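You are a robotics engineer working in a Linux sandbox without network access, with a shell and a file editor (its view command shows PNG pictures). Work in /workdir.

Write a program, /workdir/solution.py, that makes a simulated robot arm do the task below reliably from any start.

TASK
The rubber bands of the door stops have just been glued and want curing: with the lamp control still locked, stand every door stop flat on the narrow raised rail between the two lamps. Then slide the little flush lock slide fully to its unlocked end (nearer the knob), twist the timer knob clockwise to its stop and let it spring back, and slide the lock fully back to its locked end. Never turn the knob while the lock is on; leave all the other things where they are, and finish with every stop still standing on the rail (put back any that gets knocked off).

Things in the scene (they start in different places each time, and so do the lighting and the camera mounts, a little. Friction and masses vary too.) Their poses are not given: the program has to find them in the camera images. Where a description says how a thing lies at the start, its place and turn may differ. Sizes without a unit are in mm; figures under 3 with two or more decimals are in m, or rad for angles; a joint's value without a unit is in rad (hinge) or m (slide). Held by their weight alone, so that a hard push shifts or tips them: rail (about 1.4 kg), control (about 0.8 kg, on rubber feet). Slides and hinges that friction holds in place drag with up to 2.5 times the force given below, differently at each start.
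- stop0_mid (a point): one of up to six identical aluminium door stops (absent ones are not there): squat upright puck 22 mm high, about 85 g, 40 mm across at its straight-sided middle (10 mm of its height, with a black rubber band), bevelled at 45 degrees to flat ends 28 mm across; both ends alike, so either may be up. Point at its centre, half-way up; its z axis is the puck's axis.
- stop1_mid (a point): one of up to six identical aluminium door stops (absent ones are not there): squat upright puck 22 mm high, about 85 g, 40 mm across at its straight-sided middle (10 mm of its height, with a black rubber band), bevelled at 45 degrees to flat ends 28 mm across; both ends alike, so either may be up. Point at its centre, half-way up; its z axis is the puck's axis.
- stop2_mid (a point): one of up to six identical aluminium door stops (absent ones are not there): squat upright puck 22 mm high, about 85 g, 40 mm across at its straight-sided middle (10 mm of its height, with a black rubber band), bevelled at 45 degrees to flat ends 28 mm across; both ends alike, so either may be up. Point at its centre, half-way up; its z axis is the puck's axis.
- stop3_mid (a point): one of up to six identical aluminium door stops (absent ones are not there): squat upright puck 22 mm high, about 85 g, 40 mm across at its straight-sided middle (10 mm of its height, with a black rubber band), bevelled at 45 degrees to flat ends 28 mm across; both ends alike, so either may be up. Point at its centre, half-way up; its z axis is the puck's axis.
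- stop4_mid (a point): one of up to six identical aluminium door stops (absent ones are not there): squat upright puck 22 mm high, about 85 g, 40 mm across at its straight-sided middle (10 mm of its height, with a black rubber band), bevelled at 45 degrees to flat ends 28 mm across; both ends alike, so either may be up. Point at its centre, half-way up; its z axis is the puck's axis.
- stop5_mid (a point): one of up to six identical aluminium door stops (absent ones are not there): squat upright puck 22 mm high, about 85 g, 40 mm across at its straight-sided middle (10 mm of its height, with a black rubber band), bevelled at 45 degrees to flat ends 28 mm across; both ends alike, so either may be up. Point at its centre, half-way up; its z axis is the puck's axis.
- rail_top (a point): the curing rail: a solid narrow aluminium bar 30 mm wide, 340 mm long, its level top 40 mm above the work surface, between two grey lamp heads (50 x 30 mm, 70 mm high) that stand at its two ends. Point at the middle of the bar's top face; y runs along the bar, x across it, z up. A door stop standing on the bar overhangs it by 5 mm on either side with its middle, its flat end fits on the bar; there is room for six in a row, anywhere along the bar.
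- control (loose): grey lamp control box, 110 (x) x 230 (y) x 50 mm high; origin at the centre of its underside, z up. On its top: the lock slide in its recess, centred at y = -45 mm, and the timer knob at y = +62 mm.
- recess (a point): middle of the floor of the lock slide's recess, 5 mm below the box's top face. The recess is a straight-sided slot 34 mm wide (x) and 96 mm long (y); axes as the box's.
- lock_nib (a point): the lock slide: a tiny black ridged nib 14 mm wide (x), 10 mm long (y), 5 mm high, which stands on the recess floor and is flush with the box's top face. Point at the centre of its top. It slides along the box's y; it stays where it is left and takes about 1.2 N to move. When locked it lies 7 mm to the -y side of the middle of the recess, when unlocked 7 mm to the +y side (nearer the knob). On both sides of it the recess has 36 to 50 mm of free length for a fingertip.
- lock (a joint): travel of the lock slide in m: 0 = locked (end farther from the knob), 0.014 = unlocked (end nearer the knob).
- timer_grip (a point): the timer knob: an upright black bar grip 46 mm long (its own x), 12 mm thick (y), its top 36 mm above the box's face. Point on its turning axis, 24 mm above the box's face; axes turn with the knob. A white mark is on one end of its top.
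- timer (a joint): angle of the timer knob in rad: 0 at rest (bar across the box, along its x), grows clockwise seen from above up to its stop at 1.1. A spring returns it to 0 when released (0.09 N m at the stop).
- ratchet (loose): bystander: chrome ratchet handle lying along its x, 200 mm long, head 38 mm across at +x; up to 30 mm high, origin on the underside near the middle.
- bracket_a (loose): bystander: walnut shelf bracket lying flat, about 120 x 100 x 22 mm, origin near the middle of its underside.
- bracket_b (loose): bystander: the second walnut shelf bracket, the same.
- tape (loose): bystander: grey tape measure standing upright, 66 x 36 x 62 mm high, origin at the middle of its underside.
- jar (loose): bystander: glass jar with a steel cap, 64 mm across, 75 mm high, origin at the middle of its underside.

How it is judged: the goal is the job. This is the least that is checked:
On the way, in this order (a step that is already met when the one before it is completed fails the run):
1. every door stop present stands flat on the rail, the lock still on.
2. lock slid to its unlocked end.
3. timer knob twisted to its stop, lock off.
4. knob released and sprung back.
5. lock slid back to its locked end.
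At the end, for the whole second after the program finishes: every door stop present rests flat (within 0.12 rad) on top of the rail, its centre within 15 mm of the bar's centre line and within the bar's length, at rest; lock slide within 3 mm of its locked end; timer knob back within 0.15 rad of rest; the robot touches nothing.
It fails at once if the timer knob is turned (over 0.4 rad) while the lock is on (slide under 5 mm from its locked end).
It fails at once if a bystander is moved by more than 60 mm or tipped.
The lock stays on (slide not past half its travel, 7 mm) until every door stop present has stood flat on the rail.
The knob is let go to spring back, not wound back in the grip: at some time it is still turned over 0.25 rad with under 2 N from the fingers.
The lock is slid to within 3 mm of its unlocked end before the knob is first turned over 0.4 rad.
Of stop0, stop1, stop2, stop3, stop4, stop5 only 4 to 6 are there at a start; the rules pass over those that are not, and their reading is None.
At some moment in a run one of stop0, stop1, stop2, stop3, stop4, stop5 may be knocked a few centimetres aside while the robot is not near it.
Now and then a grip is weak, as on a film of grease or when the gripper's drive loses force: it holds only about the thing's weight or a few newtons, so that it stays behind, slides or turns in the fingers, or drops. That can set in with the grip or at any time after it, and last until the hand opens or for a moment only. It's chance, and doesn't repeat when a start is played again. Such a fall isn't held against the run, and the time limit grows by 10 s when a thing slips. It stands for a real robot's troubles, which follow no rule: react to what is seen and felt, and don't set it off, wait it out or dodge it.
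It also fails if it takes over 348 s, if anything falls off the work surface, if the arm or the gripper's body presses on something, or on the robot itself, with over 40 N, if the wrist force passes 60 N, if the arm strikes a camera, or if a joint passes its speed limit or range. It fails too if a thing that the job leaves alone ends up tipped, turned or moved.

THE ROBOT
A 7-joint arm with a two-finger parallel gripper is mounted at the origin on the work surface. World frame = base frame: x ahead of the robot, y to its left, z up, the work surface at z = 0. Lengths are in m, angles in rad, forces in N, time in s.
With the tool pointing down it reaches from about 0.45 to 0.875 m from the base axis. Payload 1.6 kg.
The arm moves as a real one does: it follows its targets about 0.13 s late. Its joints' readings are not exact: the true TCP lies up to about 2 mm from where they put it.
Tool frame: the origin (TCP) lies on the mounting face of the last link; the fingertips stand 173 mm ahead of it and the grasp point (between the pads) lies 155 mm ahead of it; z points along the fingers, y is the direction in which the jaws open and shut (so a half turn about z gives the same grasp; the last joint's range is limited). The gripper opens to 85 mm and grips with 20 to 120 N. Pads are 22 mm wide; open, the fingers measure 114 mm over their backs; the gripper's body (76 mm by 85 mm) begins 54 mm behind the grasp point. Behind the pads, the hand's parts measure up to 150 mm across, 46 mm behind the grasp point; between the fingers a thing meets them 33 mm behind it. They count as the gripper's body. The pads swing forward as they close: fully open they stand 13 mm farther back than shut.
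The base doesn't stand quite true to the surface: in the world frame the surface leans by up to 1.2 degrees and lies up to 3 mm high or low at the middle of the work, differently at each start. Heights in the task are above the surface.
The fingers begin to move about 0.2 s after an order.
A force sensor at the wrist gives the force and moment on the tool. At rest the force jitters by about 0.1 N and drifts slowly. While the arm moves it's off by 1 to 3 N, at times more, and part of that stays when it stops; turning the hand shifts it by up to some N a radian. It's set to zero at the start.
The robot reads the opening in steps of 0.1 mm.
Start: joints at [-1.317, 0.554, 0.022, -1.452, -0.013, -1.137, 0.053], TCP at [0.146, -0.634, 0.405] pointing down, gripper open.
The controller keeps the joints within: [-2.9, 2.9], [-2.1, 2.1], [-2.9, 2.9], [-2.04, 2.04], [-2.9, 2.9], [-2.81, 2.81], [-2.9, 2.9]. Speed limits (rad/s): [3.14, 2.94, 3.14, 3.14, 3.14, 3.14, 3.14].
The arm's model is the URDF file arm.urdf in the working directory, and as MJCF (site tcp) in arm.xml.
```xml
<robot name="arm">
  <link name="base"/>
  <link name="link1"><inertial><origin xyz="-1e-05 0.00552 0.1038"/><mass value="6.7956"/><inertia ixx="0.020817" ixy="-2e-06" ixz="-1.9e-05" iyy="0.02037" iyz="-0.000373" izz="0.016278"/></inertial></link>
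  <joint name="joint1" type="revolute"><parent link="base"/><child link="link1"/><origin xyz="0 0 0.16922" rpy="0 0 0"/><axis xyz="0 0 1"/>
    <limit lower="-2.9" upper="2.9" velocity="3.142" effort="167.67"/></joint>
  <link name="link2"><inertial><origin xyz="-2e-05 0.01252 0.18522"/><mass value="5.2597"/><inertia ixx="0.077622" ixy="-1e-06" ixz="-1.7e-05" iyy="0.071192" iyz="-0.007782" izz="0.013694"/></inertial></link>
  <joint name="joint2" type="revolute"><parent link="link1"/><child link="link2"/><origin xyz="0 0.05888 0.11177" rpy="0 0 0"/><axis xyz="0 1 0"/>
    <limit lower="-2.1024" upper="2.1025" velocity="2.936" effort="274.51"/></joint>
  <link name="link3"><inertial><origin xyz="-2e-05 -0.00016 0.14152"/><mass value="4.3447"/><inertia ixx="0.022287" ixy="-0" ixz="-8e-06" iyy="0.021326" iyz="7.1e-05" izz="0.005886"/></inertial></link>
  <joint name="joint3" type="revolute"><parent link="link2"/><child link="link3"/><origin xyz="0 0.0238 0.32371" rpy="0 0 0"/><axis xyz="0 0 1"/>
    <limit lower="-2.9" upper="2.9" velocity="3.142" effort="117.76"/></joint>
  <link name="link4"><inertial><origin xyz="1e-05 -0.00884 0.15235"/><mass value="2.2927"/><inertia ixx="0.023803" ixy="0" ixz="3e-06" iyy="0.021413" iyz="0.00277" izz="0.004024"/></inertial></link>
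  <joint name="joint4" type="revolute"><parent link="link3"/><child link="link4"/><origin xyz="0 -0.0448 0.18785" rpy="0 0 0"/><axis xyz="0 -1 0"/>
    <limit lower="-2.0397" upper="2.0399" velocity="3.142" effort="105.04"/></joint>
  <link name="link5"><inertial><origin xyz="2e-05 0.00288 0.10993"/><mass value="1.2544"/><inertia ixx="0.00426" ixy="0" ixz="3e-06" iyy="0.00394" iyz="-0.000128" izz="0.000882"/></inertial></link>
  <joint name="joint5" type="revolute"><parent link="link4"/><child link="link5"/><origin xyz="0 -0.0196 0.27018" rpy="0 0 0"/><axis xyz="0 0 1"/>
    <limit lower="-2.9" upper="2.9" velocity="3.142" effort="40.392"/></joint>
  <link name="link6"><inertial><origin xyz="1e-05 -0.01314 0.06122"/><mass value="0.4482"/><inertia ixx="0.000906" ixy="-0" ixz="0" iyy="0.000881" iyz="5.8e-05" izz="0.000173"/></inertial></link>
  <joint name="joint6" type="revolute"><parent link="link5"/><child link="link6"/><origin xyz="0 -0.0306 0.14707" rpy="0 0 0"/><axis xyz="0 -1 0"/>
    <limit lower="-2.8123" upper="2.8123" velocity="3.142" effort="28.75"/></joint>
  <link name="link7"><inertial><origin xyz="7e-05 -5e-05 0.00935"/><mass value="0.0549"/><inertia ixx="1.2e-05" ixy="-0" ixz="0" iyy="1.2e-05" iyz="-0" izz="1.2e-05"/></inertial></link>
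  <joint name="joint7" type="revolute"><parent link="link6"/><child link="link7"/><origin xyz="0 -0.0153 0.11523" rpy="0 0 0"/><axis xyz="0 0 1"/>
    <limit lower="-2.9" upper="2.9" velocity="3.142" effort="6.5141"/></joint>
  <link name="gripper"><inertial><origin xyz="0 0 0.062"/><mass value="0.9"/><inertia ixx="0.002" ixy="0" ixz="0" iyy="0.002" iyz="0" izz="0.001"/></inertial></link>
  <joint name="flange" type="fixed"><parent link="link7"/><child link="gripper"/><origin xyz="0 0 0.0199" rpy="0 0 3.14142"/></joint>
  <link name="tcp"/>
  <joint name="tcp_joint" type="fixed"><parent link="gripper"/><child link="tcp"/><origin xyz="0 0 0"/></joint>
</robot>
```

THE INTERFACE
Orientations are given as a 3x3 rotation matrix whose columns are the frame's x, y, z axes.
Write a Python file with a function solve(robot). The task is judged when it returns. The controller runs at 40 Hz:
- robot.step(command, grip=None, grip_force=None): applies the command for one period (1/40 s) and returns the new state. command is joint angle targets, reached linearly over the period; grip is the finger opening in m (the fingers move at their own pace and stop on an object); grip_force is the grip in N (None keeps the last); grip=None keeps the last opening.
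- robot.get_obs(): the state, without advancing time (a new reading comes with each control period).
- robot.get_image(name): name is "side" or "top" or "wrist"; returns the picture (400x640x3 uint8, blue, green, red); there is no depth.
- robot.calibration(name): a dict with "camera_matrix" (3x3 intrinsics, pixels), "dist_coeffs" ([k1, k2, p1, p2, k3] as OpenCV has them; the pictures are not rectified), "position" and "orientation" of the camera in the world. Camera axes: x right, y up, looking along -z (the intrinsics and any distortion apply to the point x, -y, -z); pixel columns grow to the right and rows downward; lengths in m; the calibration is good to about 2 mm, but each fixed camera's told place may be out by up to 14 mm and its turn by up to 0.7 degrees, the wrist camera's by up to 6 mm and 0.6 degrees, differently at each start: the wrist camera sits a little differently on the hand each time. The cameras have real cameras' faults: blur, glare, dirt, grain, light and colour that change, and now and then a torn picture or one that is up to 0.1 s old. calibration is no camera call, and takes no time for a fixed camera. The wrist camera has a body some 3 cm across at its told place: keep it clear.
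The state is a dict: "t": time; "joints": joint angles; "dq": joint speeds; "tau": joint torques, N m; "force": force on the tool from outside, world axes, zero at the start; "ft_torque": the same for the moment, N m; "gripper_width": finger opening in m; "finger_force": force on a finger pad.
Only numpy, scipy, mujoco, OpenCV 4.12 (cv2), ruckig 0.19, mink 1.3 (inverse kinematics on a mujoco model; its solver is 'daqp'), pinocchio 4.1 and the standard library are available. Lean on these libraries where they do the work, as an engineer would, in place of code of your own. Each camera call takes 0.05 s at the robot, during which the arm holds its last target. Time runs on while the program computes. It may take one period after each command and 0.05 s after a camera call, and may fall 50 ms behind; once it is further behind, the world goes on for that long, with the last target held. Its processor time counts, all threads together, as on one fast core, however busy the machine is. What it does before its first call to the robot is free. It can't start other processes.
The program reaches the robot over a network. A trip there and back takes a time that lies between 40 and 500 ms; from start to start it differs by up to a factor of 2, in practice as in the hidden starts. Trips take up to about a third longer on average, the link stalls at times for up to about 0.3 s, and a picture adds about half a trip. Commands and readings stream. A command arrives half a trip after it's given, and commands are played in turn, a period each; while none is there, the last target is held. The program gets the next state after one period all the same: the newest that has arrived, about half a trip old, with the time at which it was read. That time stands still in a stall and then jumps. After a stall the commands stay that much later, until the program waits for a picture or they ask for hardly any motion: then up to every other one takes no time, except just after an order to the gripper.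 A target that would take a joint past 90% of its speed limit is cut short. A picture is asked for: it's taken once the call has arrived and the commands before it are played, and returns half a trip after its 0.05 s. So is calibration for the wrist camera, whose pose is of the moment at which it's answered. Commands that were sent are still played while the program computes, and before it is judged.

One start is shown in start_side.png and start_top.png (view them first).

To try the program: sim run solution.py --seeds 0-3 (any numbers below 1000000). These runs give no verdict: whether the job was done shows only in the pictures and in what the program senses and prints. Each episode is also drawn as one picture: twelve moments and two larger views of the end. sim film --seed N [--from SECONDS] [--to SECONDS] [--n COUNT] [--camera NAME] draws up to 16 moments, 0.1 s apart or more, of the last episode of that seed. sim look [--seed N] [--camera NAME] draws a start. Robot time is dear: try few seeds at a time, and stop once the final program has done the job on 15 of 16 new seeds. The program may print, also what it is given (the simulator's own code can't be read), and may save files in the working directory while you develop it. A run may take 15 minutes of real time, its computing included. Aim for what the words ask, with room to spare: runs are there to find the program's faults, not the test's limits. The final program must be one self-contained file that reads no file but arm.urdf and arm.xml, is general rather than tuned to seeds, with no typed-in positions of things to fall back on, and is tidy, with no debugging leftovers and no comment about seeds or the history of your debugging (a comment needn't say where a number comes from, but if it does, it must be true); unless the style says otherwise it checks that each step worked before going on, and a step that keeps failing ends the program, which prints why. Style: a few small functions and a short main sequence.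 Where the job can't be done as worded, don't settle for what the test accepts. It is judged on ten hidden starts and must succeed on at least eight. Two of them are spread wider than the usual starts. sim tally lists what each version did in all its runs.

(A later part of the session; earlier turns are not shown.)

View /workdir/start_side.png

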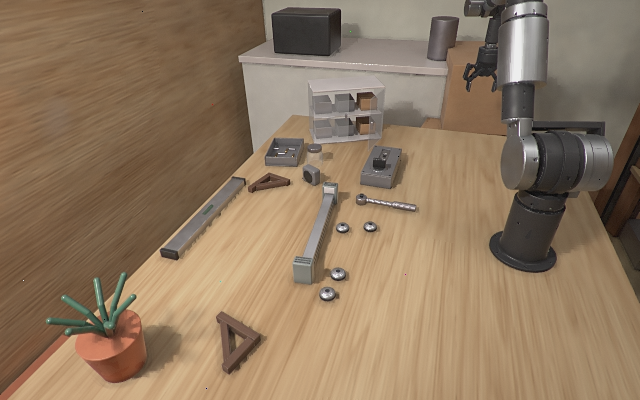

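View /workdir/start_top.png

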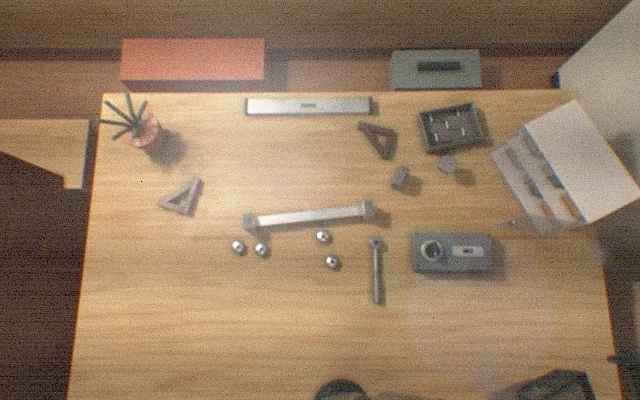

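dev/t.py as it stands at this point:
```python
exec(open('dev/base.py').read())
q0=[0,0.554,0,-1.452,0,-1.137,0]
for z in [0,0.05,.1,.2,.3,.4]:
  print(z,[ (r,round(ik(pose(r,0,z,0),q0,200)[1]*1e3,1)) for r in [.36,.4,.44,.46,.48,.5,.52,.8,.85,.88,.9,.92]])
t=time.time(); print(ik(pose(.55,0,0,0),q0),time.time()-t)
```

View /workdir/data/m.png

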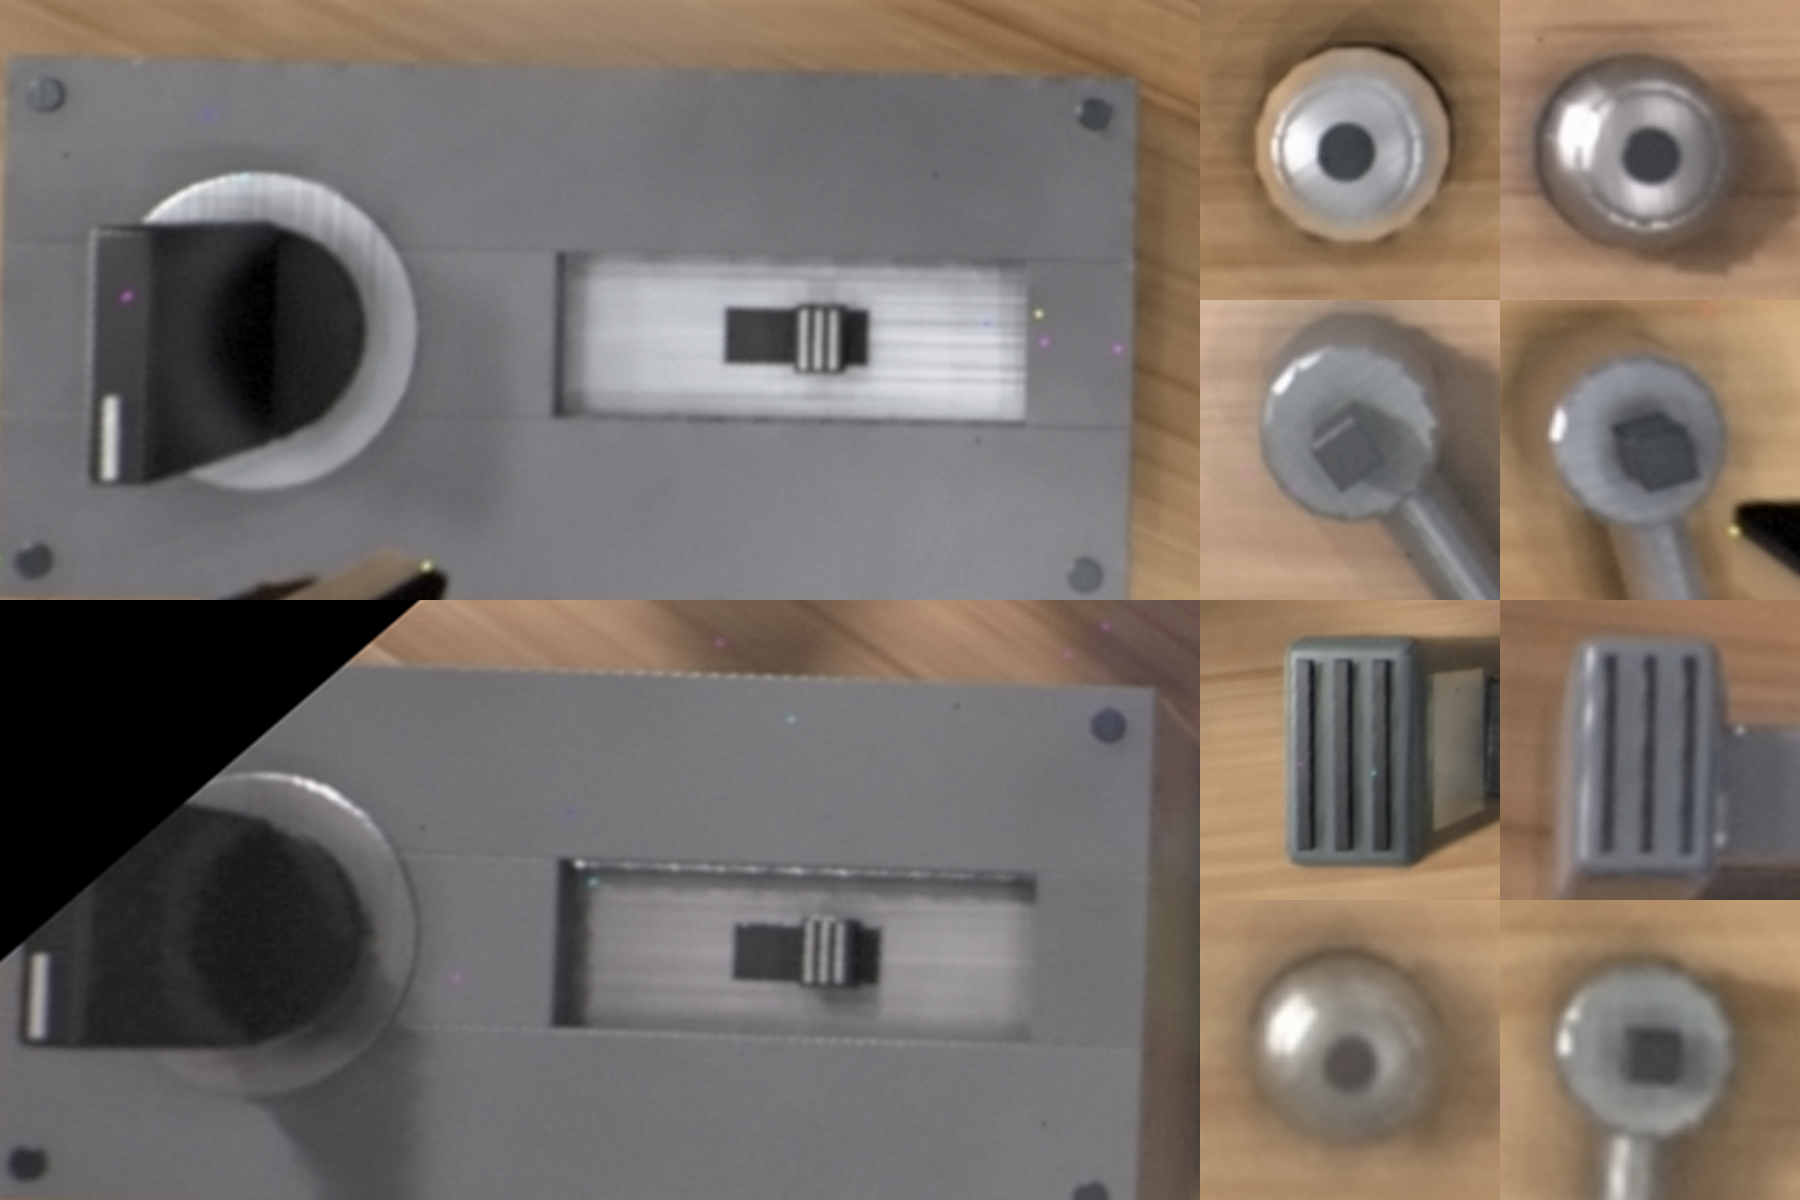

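```bash
cd /workdir; cat > dev/t.py <<'E'
exec(open('dev/base.py').read())
from scipy.optimize import least_squares
for r in [.52,.5,.48,.46,.44,.42]:
  row=[]
  for q3 in [-1,-.7,-.4,0,.4,.7,1]:
    T=pose(r,0,0,0)
    def f(x):
        q=np.insert(x,2,q3); A=fk(q); return np.r_[A[:3,3]-T[:3,3],Rot.from_matrix(A[:3,:3]@T[:3,:3].T).as_rotvec()]
    s=least_squares(f,[0,.6,-1.9,0,-.6,0]); row.append(round(s.x[2],2))
    if r==.44 and abs(q3)==1: print(s.x)
  print(r,np.array(row))
E
python dev/t.py
cat > dev/d.py <<'E'
exec(open('dev/o.py').read().split('def ortho')[0])
from scipy import ndimage as ni
def orth(r,z):
    im,c,o=r; p=ground(c,(320,150),z); x,y=np.meshgrid(np.arange(-400,400)*1e-3,np.arange(-400,400)*1e-3)
    P=p+np.dstack([x,y,0*x]); Q=(P-c['position'])@c['orientation']*[1,-1,-1]; n=Q[...,:2]/Q[...,2:]; r2=(n**2).sum(-1,keepdims=True); k=c['dist_coeffs']; K=c['camera_matrix']
    m=(n*(1+k[0]*r2+k[1]*r2**2)*np.diag(K)[:2]+K[:2,2]).astype('f4')
    return cv2.remap(im,m,None,cv2.INTER_CUBIC), (m[...,1]<260)&(m[...,1]>0)&(m[...,0]>0)&(m[...,0]<639),P
A=np.linspace(0,2*np.pi,24,endpoint=False); U=np.c_[np.cos(A),np.sin(A)]
for d in D:
  print()
  for i,r in enumerate(d):
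    im,ok,P=orth(r,.022); f=im.astype('f4')+5; g=np.log(f.mean(2)); gs=cv2.GaussianBlur(g,(0,0),1.2); ch=np.log(f[...,2]/f[...,0]); ch=ch/np.median(ch[ok])
    ring=np.min([np.roll(gs,np.round(9.5*u).astype(int),(0,1)) for u in U[::2]],0); s=(ring-cv2.dilate(gs,cv2.getStructuringElement(2,(5,5))))*ni.binary_erosion(ok,iterations=12)
    for y,x in np.argwhere((s==ni.maximum_filter(s,15))&(s>.04)):
        c=np.array([x,y],float); R=np.arange(2,10.1,.25)
        for it in range(3):
            pts=c+U[:,None]*R[None,:,None]; pr=ni.map_coordinates(g,[pts[...,1],pts[...,0]],order=1); e=R[ni.gaussian_filter1d(pr,2.5,axis=1,order=1,mode='nearest').argmax(1)]
            B=np.c_[U,np.ones(24)]; w=np.linalg.lstsq(B,e,rcond=None)[0]; c+=w[:2]; res=(e-B@w).std()
        smp=lambda rr: ni.map_coordinates(ch,(c+U*rr).T[::-1],order=1)
        print(i,P[y,x,:2].round(3),'s%.2f r%.2f res%.2f ch9 %.2f ch27 %.2f %.2f'%(s[y,x],w[2],res,smp(9).mean(),np.median(smp(27)),smp(27).min()))
E
python dev/d.py
```

```text
0.52 [-1.74 -1.79 -1.85 -1.97 -2.09 -2.16 -2.21]
0.5 [-1.8  -1.84 -1.9  -2.02 -2.14 -2.21 -2.26]
0.48 [-1.85 -1.89 -1.95 -2.07 -2.2  -2.27 -2.32]
0.46 [-1.9  -1.94 -2.   -2.12 -2.25 -2.32 -2.37]
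[ 0.6707  1.0923 -1.9453  1.244  -0.9086 -1.0183]
[-0.7352  0.6782 -2.4188 -1.1117 -0.6297  1.1681]
0.44 [-1.95 -1.99 -2.05 -2.17 -2.3  -2.37 -2.42]
0.42 [-1.99 -2.03 -2.1  -2.22 -2.36 -2.42 -2.47]

0 [ 0.608 -0.642] s0.04 r6.12 res2.04 ch9 0.68 ch27 0.16 0.03
0 [ 0.629 -0.636] s0.10 r6.18 res1.96 ch9 0.14 ch27 0.13 -0.05
0 [ 0.649 -0.625] s0.08 r6.99 res1.44 ch9 0.09 ch27 0.12 0.00
0 [ 0.51  -0.526] s0.12 r6.66 res1.33 ch9 0.64 ch27 0.95 0.44
0 [ 0.418 -0.502] s0.19 r3.42 res0.18 ch9 0.13 ch27 0.98 -0.10
0 [ 0.442 -0.489] s0.09 r3.45 res1.11 ch9 0.86 ch27 0.94 -0.14
0 [ 0.387 -0.422] s0.23 r7.55 res1.55 ch9 0.02 ch27 -0.06 -0.10
0 [ 0.484 -0.291] s0.14 r4.76 res1.57 ch9 0.86 ch27 0.96 -0.10
0 [ 0.465 -0.281] s0.16 r3.40 res0.19 ch9 0.07 ch27 0.98 -0.11
0 [ 0.533 -0.142] s0.05 r5.84 res1.77 ch9 1.03 ch27 0.99 -0.07
0 [ 0.607 -0.141] s0.10 r5.46 res1.73 ch9 0.97 ch27 1.05 0.67
0 [ 0.51  -0.135] s0.05 r5.65 res1.68 ch9 0.96 ch27 0.98 -0.22
0 [ 0.429 -0.123] s0.17 r3.82 res1.36 ch9 0.87 ch27 1.04 0.04
0 [ 0.523 -0.115] s0.39 r4.72 res1.57 ch9 -0.06 ch27 0.97 -0.00
0 [ 0.584 -0.061] s0.05 r6.26 res1.30 ch9 0.50 ch27 0.31 -0.24
1 [ 0.41  -0.337] s0.05 r5.69 res2.08 ch9 0.04 ch27 0.06 -0.02
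1 [ 0.396 -0.334] s0.06 r6.06 res2.27 ch9 0.07 ch27 -0.02 -0.14
1 [ 0.468 -0.301] s0.38 r3.52 res0.21 ch9 0.03 ch27 0.23 -0.13
1 [ 0.488 -0.274] s0.09 r3.42 res1.40 ch9 0.81 ch27 0.99 -0.02
1 [ 0.537 -0.127] s0.05 r5.66 res1.62 ch9 0.68 ch27 0.98 -0.00
1 [ 0.503 -0.115] s0.05 r6.02 res1.72 ch9 0.44 ch27 0.84 -0.08
1 [ 0.526 -0.111] s0.42 r6.34 res0.71 ch9 -0.00 ch27 0.95 0.08
1 [ 0.587 -0.09 ] s0.17 r4.51 res1.51 ch9 0.54 ch27 0.15 -0.14
1 [ 0.431 -0.089] s0.07 r5.02 res1.50 ch9 0.58 ch27 0.90 0.13
1 [0.449 0.16 ] s0.06 r3.32 res1.32 ch9 0.84 ch27 1.00 -0.10
1 [0.458 0.163] s0.12 r3.65 res1.72 ch9 0.83 ch27 0.96 -0.14
1 [0.444 0.186] s0.39 r5.15 res0.14 ch9 0.15 ch27 1.05 0.93
1 [0.511 0.213] s0.04 r3.33 res1.12 ch9 0.83 ch27 0.92 -0.36
1 [0.521 0.216] s0.15 r5.12 res1.51 ch9 0.89 ch27 0.91 -0.17
1 [0.617 0.221] s0.13 r5.64 res1.46 ch9 0.74 ch27 0.90 -0.01
1 [0.509 0.239] s0.22 r5.05 res0.16 ch9 0.08 ch27 0.95 0.80
1 [0.621 0.242] s0.05 r6.21 res1.81 ch9 0.58 ch27 0.64 0.01
1 [0.423 0.259] s0.10 r3.30 res1.30 ch9 0.98 ch27 1.06 -0.05
1 [0.431 0.261] s0.30 r3.75 res1.51 ch9 1.02 ch27 1.05 -0.04
1 [0.417 0.287] s0.38 r5.10 res0.13 ch9 0.21 ch27 1.13 0.59
1 [0.482 0.311] s0.27 r3.99 res1.91 ch9 0.85 ch27 0.99 0.00
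2 [ 0.4   -0.106] s0.04 r5.47 res1.65 ch9 0.67 ch27 0.99 0.06
2 [ 0.428 -0.101] s0.08 r5.55 res1.52 ch9 0.54 ch27 1.01 0.05
2 [ 0.513 -0.09 ] s0.06 r6.28 res1.44 ch9 0.60 ch27 0.94 -0.39
2 [ 0.433 -0.079] s0.13 r5.42 res1.99 ch9 0.75 ch27 0.98 0.08
2 [ 0.59  -0.079] s0.06 r6.37 res1.19 ch9 0.54 ch27 0.60 0.00
2 [0.447 0.193] s0.28 r5.33 res0.16 ch9 0.17 ch27 0.89 0.82
2 [0.469 0.195] s0.07 r5.46 res2.18 ch9 0.57 ch27 0.87 0.16
2 [0.513 0.249] s0.52 r4.99 res0.50 ch9 0.08 ch27 0.91 0.76
2 [0.419 0.297] s0.59 r5.16 res0.15 ch9 0.12 ch27 1.07 1.00
2 [0.493 0.331] s0.14 r4.29 res0.97 ch9 0.84 ch27 0.95 -0.14
2 [0.467 0.333] s0.05 r4.07 res0.81 ch9 0.88 ch27 1.03 -0.12
2 [0.48  0.351] s0.63 r5.11 res0.14 ch9 0.09 ch27 1.08 0.94
2 [0.593 0.453] s0.15 r6.75 res1.47 ch9 0.77 ch27 0.86 0.26
3 [0.458 0.194] s0.54 r5.21 res0.14 ch9 0.10 ch27 0.94 0.88
3 [0.522 0.25 ] s0.65 r5.19 res0.11 ch9 0.06 ch27 0.90 0.81
3 [0.421 0.28 ] s0.07 r4.98 res1.54 ch9 0.74 ch27 0.99 0.01
3 [0.429 0.297] s0.65 r5.29 res0.14 ch9 0.11 ch27 1.04 0.96
3 [0.501 0.333] s0.10 r5.10 res1.67 ch9 0.80 ch27 0.90 -0.24
3 [0.477 0.335] s0.10 r4.90 res1.36 ch9 0.90 ch27 0.99 -0.13
3 [0.49  0.351] s0.64 r5.19 res0.11 ch9 0.08 ch27 1.05 0.92
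5 [0.487 0.18 ] s0.19 r3.65 res1.67 ch9 0.84 ch27 0.95 0.00
6 [ 0.831 -0.005] s0.27 r7.14 res1.52 ch9 1.22 ch27 0.98 0.00
7 [0.612 0.182] s0.05 r6.74 res1.56 ch9 0.79 ch27 0.98 -0.00
7 [0.659 0.23 ] s0.25 r5.76 res0.94 ch9 0.84 ch27 0.92 -0.00
7 [0.626 0.248] s0.06 r4.93 res1.49 ch9 0.57 ch27 0.23 -0.17
8 [ 0.543 -0.146] s0.07 r5.45 res1.66 ch9 1.04 ch27 0.97 -0.02
8 [ 0.614 -0.146] s0.08 r5.30 res1.63 ch9 0.95 ch27 1.00 0.51
8 [ 0.517 -0.14 ] s0.06 r5.11 res1.12 ch9 1.04 ch27 0.99 -0.02
8 [ 0.51  -0.125] s0.06 r5.65 res1.44 ch9 0.52 ch27 0.93 -0.10
8 [ 0.526 -0.114] s0.43 r5.78 res1.59 ch9 -0.02 ch27 0.90 -0.04

0 [ 0.638 -0.641] s0.09 r7.82 res1.09 ch9 0.20 ch27 0.11 0.00
0 [ 0.549 -0.598] s0.05 r5.72 res2.04 ch9 0.73 ch27 0.94 0.07
0 [ 0.518 -0.547] s0.06 r6.77 res1.41 ch9 0.56 ch27 1.08 0.42
0 [ 0.521 -0.529] s0.24 r7.16 res1.10 ch9 0.63 ch27 1.07 0.53
0 [ 0.556 -0.309] s0.10 r3.20 res0.14 ch9 0.07 ch27 0.95 -0.05
0 [ 0.602 -0.259] s0.05 r3.84 res0.79 ch9 -0.01 ch27 -0.02 -0.05
0 [ 0.64  -0.255] s0.08 r3.35 res0.16 ch9 0.13 ch27 0.00 -0.04
0 [ 0.568 -0.24 ] s0.35 r4.15 res1.36 ch9 0.01 ch27 -0.03 -0.08
0 [ 0.558 -0.223] s0.38 r7.39 res1.08 ch9 -0.00 ch27 -0.02 -0.08
0 [ 0.559 -0.19 ] s0.04 r4.94 res1.29 ch9 0.00 ch27 -0.03 -0.07
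0 [ 0.55  -0.179] s0.10 r3.68 res0.68 ch9 -0.02 ch27 -0.03 -0.06
0 [ 0.433 -0.117] s0.40 r3.45 res0.28 ch9 0.24 ch27 1.00 -0.04
0 [ 0.518 -0.064] s0.24 r3.40 res0.21 ch9 0.15 ch27 0.57 -0.11
0 [ 0.549 -0.049] s0.05 r5.91 res1.57 ch9 0.38 ch27 0.79 -0.09
0 [ 0.548 -0.022] s0.13 r5.36 res0.24 ch9 0.04 ch27 0.83 0.06
1 [ 0.56  -0.335] s0.29 r3.43 res0.18 ch9 0.18 ch27 1.02 -0.05
1 [ 0.58  -0.299] s0.05 r4.39 res1.78 ch9 -0.02 ch27 -0.02 -0.04
1 [ 0.607 -0.283] s0.05 r2.99 res0.25 ch9 -0.02 ch27 -0.02 -0.04
1 [ 0.645 -0.279] s0.35 r3.49 res0.17 ch9 0.15 ch27 0.01 -0.04
1 [ 0.568 -0.248] s0.13 r5.92 res1.75 ch9 0.00 ch27 -0.02 -0.04
1 [ 0.527 -0.217] s0.08 r3.39 res0.65 ch9 -0.02 ch27 -0.03 -0.05
1 [ 0.505 -0.17 ] s0.11 r6.80 res1.38 ch9 -0.04 ch27 -0.01 -0.06
1 [ 0.436 -0.14 ] s0.27 r3.58 res0.14 ch9 0.20 ch27 0.98 -0.04
1 [ 0.523 -0.086] s0.37 r3.26 res0.10 ch9 0.07 ch27 1.02 -0.04
1 [ 0.535 -0.077] s0.08 r2.85 res0.20 ch9 0.69 ch27 1.00 -0.04
1 [ 0.552 -0.041] s0.05 r5.93 res1.98 ch9 0.69 ch27 1.05 -0.11
1 [ 0.553 -0.02 ] s0.72 r5.21 res0.14 ch9 0.03 ch27 1.05 0.97
1 [0.472 0.08 ] s0.32 r7.03 res1.42 ch9 -0.09 ch27 0.93 0.05
1 [0.478 0.21 ] s0.04 r6.03 res1.29 ch9 0.61 ch27 0.92 -0.05
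1 [0.465 0.234] s0.30 r5.41 res0.20 ch9 0.10 ch27 0.92 0.29
1 [0.545 0.243] s0.07 r5.28 res0.20 ch9 0.05 ch27 0.70 0.11
2 [ 0.526 -0.11 ] s0.47 r3.39 res0.12 ch9 -0.01 ch27 0.24 -0.03
2 [ 0.536 -0.063] s0.07 r4.29 res1.75 ch9 0.82 ch27 1.06 0.17
2 [ 0.635 -0.057] s0.11 r6.25 res1.48 ch9 0.46 ch27 0.50 -0.20
2 [ 0.548 -0.036] s0.06 r6.19 res1.19 ch9 0.72 ch27 1.10 -0.01
2 [ 0.556 -0.02 ] s0.44 r5.36 res0.12 ch9 0.09 ch27 1.10 0.43
2 [0.549 0.004] s0.11 r5.41 res1.99 ch9 0.56 ch27 1.11 -0.28
2 [0.557 0.006] s0.05 r4.21 res1.85 ch9 0.64 ch27 1.10 -0.23
2 [0.401 0.017] s0.06 r6.22 res1.76 ch9 0.49 ch27 1.01 0.02
2 [0.464 0.062] s0.05 r5.79 res1.70 ch9 0.37 ch27 0.93 -0.11
2 [0.475 0.076] s0.18 r7.59 res0.73 ch9 -0.09 ch27 0.91 -0.02
2 [0.469 0.237] s0.23 r5.68 res0.13 ch9 -0.04 ch27 0.60 0.28
2 [0.55  0.246] s0.38 r5.45 res0.10 ch9 0.01 ch27 0.77 0.46
2 [0.51  0.389] s0.10 r6.79 res1.91 ch9 0.53 ch27 0.91 -0.20
2 [0.508 0.413] s0.22 r5.34 res0.14 ch9 0.10 ch27 0.94 0.57
2 [0.645 0.437] s0.10 r6.07 res1.54 ch9 0.60 ch27 0.77 0.00
2 [0.637 0.473] s0.08 r6.30 res1.66 ch9 0.74 ch27 0.78 0.26
2 [0.631 0.493] s0.10 r6.56 res1.65 ch9 0.55 ch27 0.79 0.31
3 [0.552 0.23 ] s0.15 r4.96 res0.98 ch9 0.82 ch27 1.01 -0.10
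3 [0.471 0.241] s0.57 r5.45 res0.10 ch9 0.06 ch27 0.95 0.87
3 [0.491 0.244] s0.07 r5.62 res1.86 ch9 0.54 ch27 0.96 0.08
3 [0.552 0.251] s0.69 r5.26 res0.14 ch9 0.03 ch27 1.01 0.91
4 [ 0.83  -0.041] s0.05 r6.73 res1.39 ch9 0.97 ch27 0.97 0.00
4 [ 0.556 -0.015] s0.53 r5.56 res0.10 ch9 0.03 ch27 1.02 0.80
4 [0.407 0.018] s0.08 r6.31 res1.73 ch9 0.74 ch27 0.96 -0.08
4 [0.472 0.081] s0.13 r7.56 res1.67 ch9 -0.10 ch27 0.64 -0.12
5 [0.477 0.083] s0.27 r4.99 res0.98 ch9 -0.10 ch27 0.89 -0.03
6 [ 0.551 -0.016] s0.30 r5.91 res0.12 ch9 0.05 ch27 0.92 0.00
6 [0.493 0.065] s0.04 r5.48 res1.60 ch9 0.93 ch27 0.97 -0.15
6 [0.468 0.081] s0.07 r5.28 res1.67 ch9 -0.09 ch27 0.85 0.00
7 [0.563 0.225] s0.07 r5.82 res1.58 ch9 0.78 ch27 0.93 -0.17
7 [0.646 0.266] s0.05 r5.60 res1.65 ch9 0.36 ch27 0.35 -0.02
7 [0.596 0.304] s0.07 r5.86 res1.78 ch9 0.41 ch27 0.41 -0.19
8 [ 0.57  -0.582] s0.04 r5.30 res1.68 ch9 0.90 ch27 1.26 0.00
8 [ 0.548 -0.306] s0.24 r3.76 res0.19 ch9 0.04 ch27 0.78 -0.05
8 [ 0.637 -0.25 ] s0.18 r3.83 res0.11 ch9 -0.01 ch27 0.64 -0.06
8 [ 0.563 -0.234] s0.66 r5.29 res1.33 ch9 0.01 ch27 -0.03 -0.16
8 [ 0.553 -0.216] s0.46 r7.58 res0.93 ch9 0.00 ch27 -0.02 -0.05

0 [ 0.609 -0.628] s0.14 r5.94 res1.50 ch9 0.56 ch27 0.09 -0.00
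0 [ 0.632 -0.622] s0.11 r3.76 res1.31 ch9 0.09 ch27 0.06 -0.02
0 [ 0.647 -0.59 ] s0.04 r5.35 res1.85 ch9 0.01 ch27 0.03 -0.01
0 [ 0.631 -0.54 ] s0.06 r4.00 res1.28 ch9 0.58 ch27 0.72 0.00
0 [ 0.511 -0.532] s0.05 r5.63 res0.68 ch9 0.58 ch27 0.98 0.46
0 [ 0.517 -0.515] s0.32 r6.74 res1.09 ch9 0.58 ch27 0.99 0.46
0 [ 0.544 -0.381] s0.19 r3.36 res0.21 ch9 0.17 ch27 0.93 -0.05
0 [ 0.635 -0.342] s0.16 r3.25 res0.12 ch9 0.28 ch27 1.19 -0.04
0 [ 0.57  -0.314] s0.55 r3.89 res1.15 ch9 -0.05 ch27 -0.05 -0.20
0 [ 0.501 -0.311] s0.06 r5.12 res1.53 ch9 0.62 ch27 0.63 -0.04
0 [ 0.562 -0.297] s0.60 r7.17 res1.09 ch9 -0.06 ch27 -0.05 -0.10
0 [ 0.471 -0.244] s0.05 r5.97 res1.39 ch9 0.69 ch27 0.79 -0.04
0 [ 0.51  -0.204] s0.29 r5.86 res1.99 ch9 -0.01 ch27 -0.06 -0.11
0 [ 0.455 -0.173] s0.29 r3.41 res0.32 ch9 0.20 ch27 0.97 -0.04
0 [ 0.548 -0.135] s0.08 r3.87 res0.31 ch9 0.27 ch27 0.80 0.00
0 [ 0.381 -0.096] s0.05 r4.28 res1.61 ch9 0.95 ch27 1.05 -0.10
0 [ 0.401 -0.086] s0.08 r3.48 res0.95 ch9 0.88 ch27 1.00 -0.11
0 [ 0.437 -0.076] s0.18 r4.53 res1.70 ch9 0.72 ch27 1.00 -0.09
0 [ 0.473 -0.066] s0.27 r4.60 res1.58 ch9 0.84 ch27 0.89 -0.19
0 [ 0.49  -0.042] s0.68 r4.61 res0.77 ch9 -0.15 ch27 0.97 -0.11
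0 [ 0.467 -0.041] s0.06 r4.94 res1.12 ch9 0.38 ch27 0.92 -0.28
1 [ 0.549 -0.399] s0.49 r3.30 res0.20 ch9 0.22 ch27 0.00 -0.05
1 [ 0.574 -0.368] s0.06 r3.74 res1.47 ch9 -0.06 ch27 -0.04 -0.17
1 [ 0.64  -0.359] s0.36 r3.24 res0.13 ch9 0.25 ch27 0.76 -0.04
1 [ 0.642 -0.323] s0.17 r4.19 res1.00 ch9 1.00 ch27 0.00 -0.05
1 [ 0.568 -0.312] s0.32 r7.70 res1.51 ch9 -0.09 ch27 -0.06 -0.14
1 [ 0.536 -0.282] s0.10 r2.96 res0.15 ch9 -0.06 ch27 -0.05 -0.10
1 [ 0.534 -0.235] s0.06 r6.41 res1.85 ch9 -0.06 ch27 -0.04 -0.12
1 [ 0.46  -0.194] s0.24 r3.71 res0.22 ch9 0.16 ch27 0.96 -0.04
1 [ 0.553 -0.154] s0.29 r3.33 res0.22 ch9 0.09 ch27 0.98 -0.04
1 [ 0.562 -0.138] s0.12 r2.82 res0.24 ch9 0.83 ch27 1.02 -0.03
1 [ 0.646 -0.101] s0.07 r4.92 res1.54 ch9 1.03 ch27 1.04 0.00
1 [ 0.403 -0.078] s0.08 r6.19 res2.06 ch9 0.60 ch27 1.04 -0.05
1 [ 0.494 -0.061] s0.05 r5.82 res1.38 ch9 0.58 ch27 0.91 -0.19
1 [ 0.399 -0.058] s0.13 r4.07 res1.37 ch9 0.56 ch27 1.02 -0.03
1 [ 0.494 -0.041] s0.43 r6.62 res0.65 ch9 -0.13 ch27 0.96 -0.01
1 [ 0.472 -0.037] s0.04 r5.35 res1.65 ch9 0.42 ch27 0.95 -0.15
1 [0.516 0.077] s0.09 r4.51 res1.70 ch9 0.72 ch27 0.95 -0.39
1 [0.502 0.098] s0.60 r5.09 res0.17 ch9 -0.02 ch27 0.96 0.82
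1 [0.598 0.168] s0.10 r5.18 res1.57 ch9 0.86 ch27 0.94 -0.12
1 [0.598 0.194] s0.45 r5.43 res0.15 ch9 0.00 ch27 1.08 0.89
1 [0.586 0.211] s0.07 r4.90 res1.04 ch9 0.72 ch27 0.96 -0.05
1 [0.428 0.221] s0.09 r3.68 res1.89 ch9 0.73 ch27 0.90 -0.17
1 [0.412 0.246] s0.54 r5.19 res0.21 ch9 0.05 ch27 0.94 0.51
2 [ 0.401 -0.068] s0.07 r4.09 res1.43 ch9 0.40 ch27 1.06 -0.01
2 [ 0.466 -0.051] s0.05 r6.66 res1.24 ch9 0.62 ch27 0.94 -0.15
2 [ 0.377 -0.05 ] s0.08 r5.63 res1.50 ch9 0.97 ch27 0.95 -0.05
2 [ 0.405 -0.047] s0.11 r5.75 res1.93 ch9 0.89 ch27 0.96 -0.06
2 [ 0.498 -0.044] s0.08 r7.03 res1.66 ch9 -0.10 ch27 0.89 0.02
2 [ 0.433 -0.039] s0.10 r6.01 res1.40 ch9 0.93 ch27 0.98 0.07
2 [ 0.477 -0.027] s0.07 r6.03 res1.66 ch9 0.84 ch27 0.93 -0.28
2 [0.506 0.1  ] s0.49 r5.21 res0.12 ch9 -0.01 ch27 0.97 0.91
2 [0.519 0.121] s0.10 r4.68 res1.86 ch9 0.72 ch27 0.92 -0.19
2 [0.601 0.197] s0.76 r5.25 res0.00 ch9 -0.03 ch27 1.09 1.00
2 [0.59  0.217] s0.10 r4.00 res1.55 ch9 0.78 ch27 1.02 -0.19
2 [0.417 0.246] s0.74 r5.15 res0.14 ch9 -0.00 ch27 0.95 0.91
2 [0.442 0.246] s0.10 r4.78 res1.76 ch9 0.77 ch27 0.88 -0.16
2 [0.472 0.356] s0.75 r5.13 res0.12 ch9 0.00 ch27 0.94 0.85
2 [0.652 0.457] s0.05 r3.66 res1.38 ch9 0.79 ch27 0.77 0.00
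2 [0.618 0.517] s0.04 r4.27 res1.08 ch9 1.07 ch27 1.04 0.58
2 [0.649 0.543] s0.62 r4.84 res1.21 ch9 0.86 ch27 0.81 0.00
3 [0.602 0.187] s0.71 r5.28 res0.11 ch9 -0.02 ch27 1.06 0.98
3 [0.591 0.21 ] s0.06 r4.66 res1.58 ch9 0.90 ch27 1.01 -0.18
3 [0.601 0.213] s0.05 r4.29 res1.50 ch9 0.89 ch27 1.04 -0.15
3 [0.417 0.235] s0.58 r5.41 res0.12 ch9 0.00 ch27 0.95 0.89
3 [0.694 0.281] s0.06 r7.04 res1.51 ch9 1.07 ch27 1.07 -0.05
3 [0.451 0.346] s0.05 r4.81 res1.58 ch9 0.74 ch27 0.88 -0.09
3 [0.473 0.346] s0.78 r5.36 res0.12 ch9 -0.03 ch27 0.97 0.83
3 [0.475 0.368] s0.06 r4.66 res1.18 ch9 0.71 ch27 0.93 -0.05
3 [0.38  0.386] s0.17 r5.26 res1.26 ch9 0.84 ch27 0.84 -0.14
3 [0.353 0.387] s0.75 r5.54 res0.11 ch9 0.02 ch27 1.04 0.00
4 [ 0.451 -0.049] s0.06 r4.49 res2.15 ch9 0.75 ch27 0.97 -0.06
4 [ 0.824 -0.044] s0.07 r5.74 res2.55 ch9 1.34 ch27 0.92 0.00
4 [ 0.472 -0.043] s0.08 r5.96 res2.00 ch9 0.74 ch27 0.92 -0.19
4 [0.504 0.089] s0.59 r5.51 res0.11 ch9 -0.05 ch27 0.90 0.77
4 [0.528 0.089] s0.07 r4.83 res1.67 ch9 0.75 ch27 0.95 -0.18
5 [0.505 0.089] s0.38 r5.53 res0.11 ch9 0.01 ch27 0.92 0.45
5 [0.625 0.185] s0.05 r4.49 res1.71 ch9 0.80 ch27 1.03 -0.16
5 [0.601 0.187] s0.60 r5.72 res0.11 ch9 -0.04 ch27 1.01 0.76
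6 [0.538 0.084] s0.08 r3.44 res1.74 ch9 0.78 ch27 0.95 -0.21
6 [0.514 0.097] s0.55 r5.48 res0.07 ch9 -0.02 ch27 0.94 0.85
7 [0.603 0.173] s0.05 r5.83 res2.34 ch9 0.81 ch27 1.03 -0.19
7 [0.601 0.195] s0.78 r5.69 res0.11 ch9 -0.05 ch27 1.05 0.95
7 [0.684 0.239] s0.10 r5.45 res1.31 ch9 0.97 ch27 0.78 -0.07
8 [ 0.539 -0.383] s0.17 r3.94 res0.24 ch9 0.13 ch27 0.99 -0.05
8 [ 0.634 -0.342] s0.16 r3.61 res0.26 ch9 0.17 ch27 1.22 -0.04
8 [ 0.566 -0.313] s0.75 r4.55 res1.38 ch9 -0.05 ch27 -0.05 -0.12
8 [ 0.558 -0.296] s0.49 r7.59 res1.11 ch9 -0.07 ch27 -0.05 -0.09
8 [ 0.556 -0.248] s0.10 r3.93 res0.83 ch9 -0.05 ch27 -0.04 -0.10
8 [ 0.508 -0.193] s0.27 r4.94 res1.66 ch9 -0.01 ch27 -0.04 -0.20
8 [ 0.524 -0.166] s0.09 r4.71 res1.63 ch9 -0.03 ch27 -0.03 -0.23
8 [ 0.543 -0.129] s0.14 r4.50 res1.41 ch9 0.15 ch27 0.90 -0.04
```

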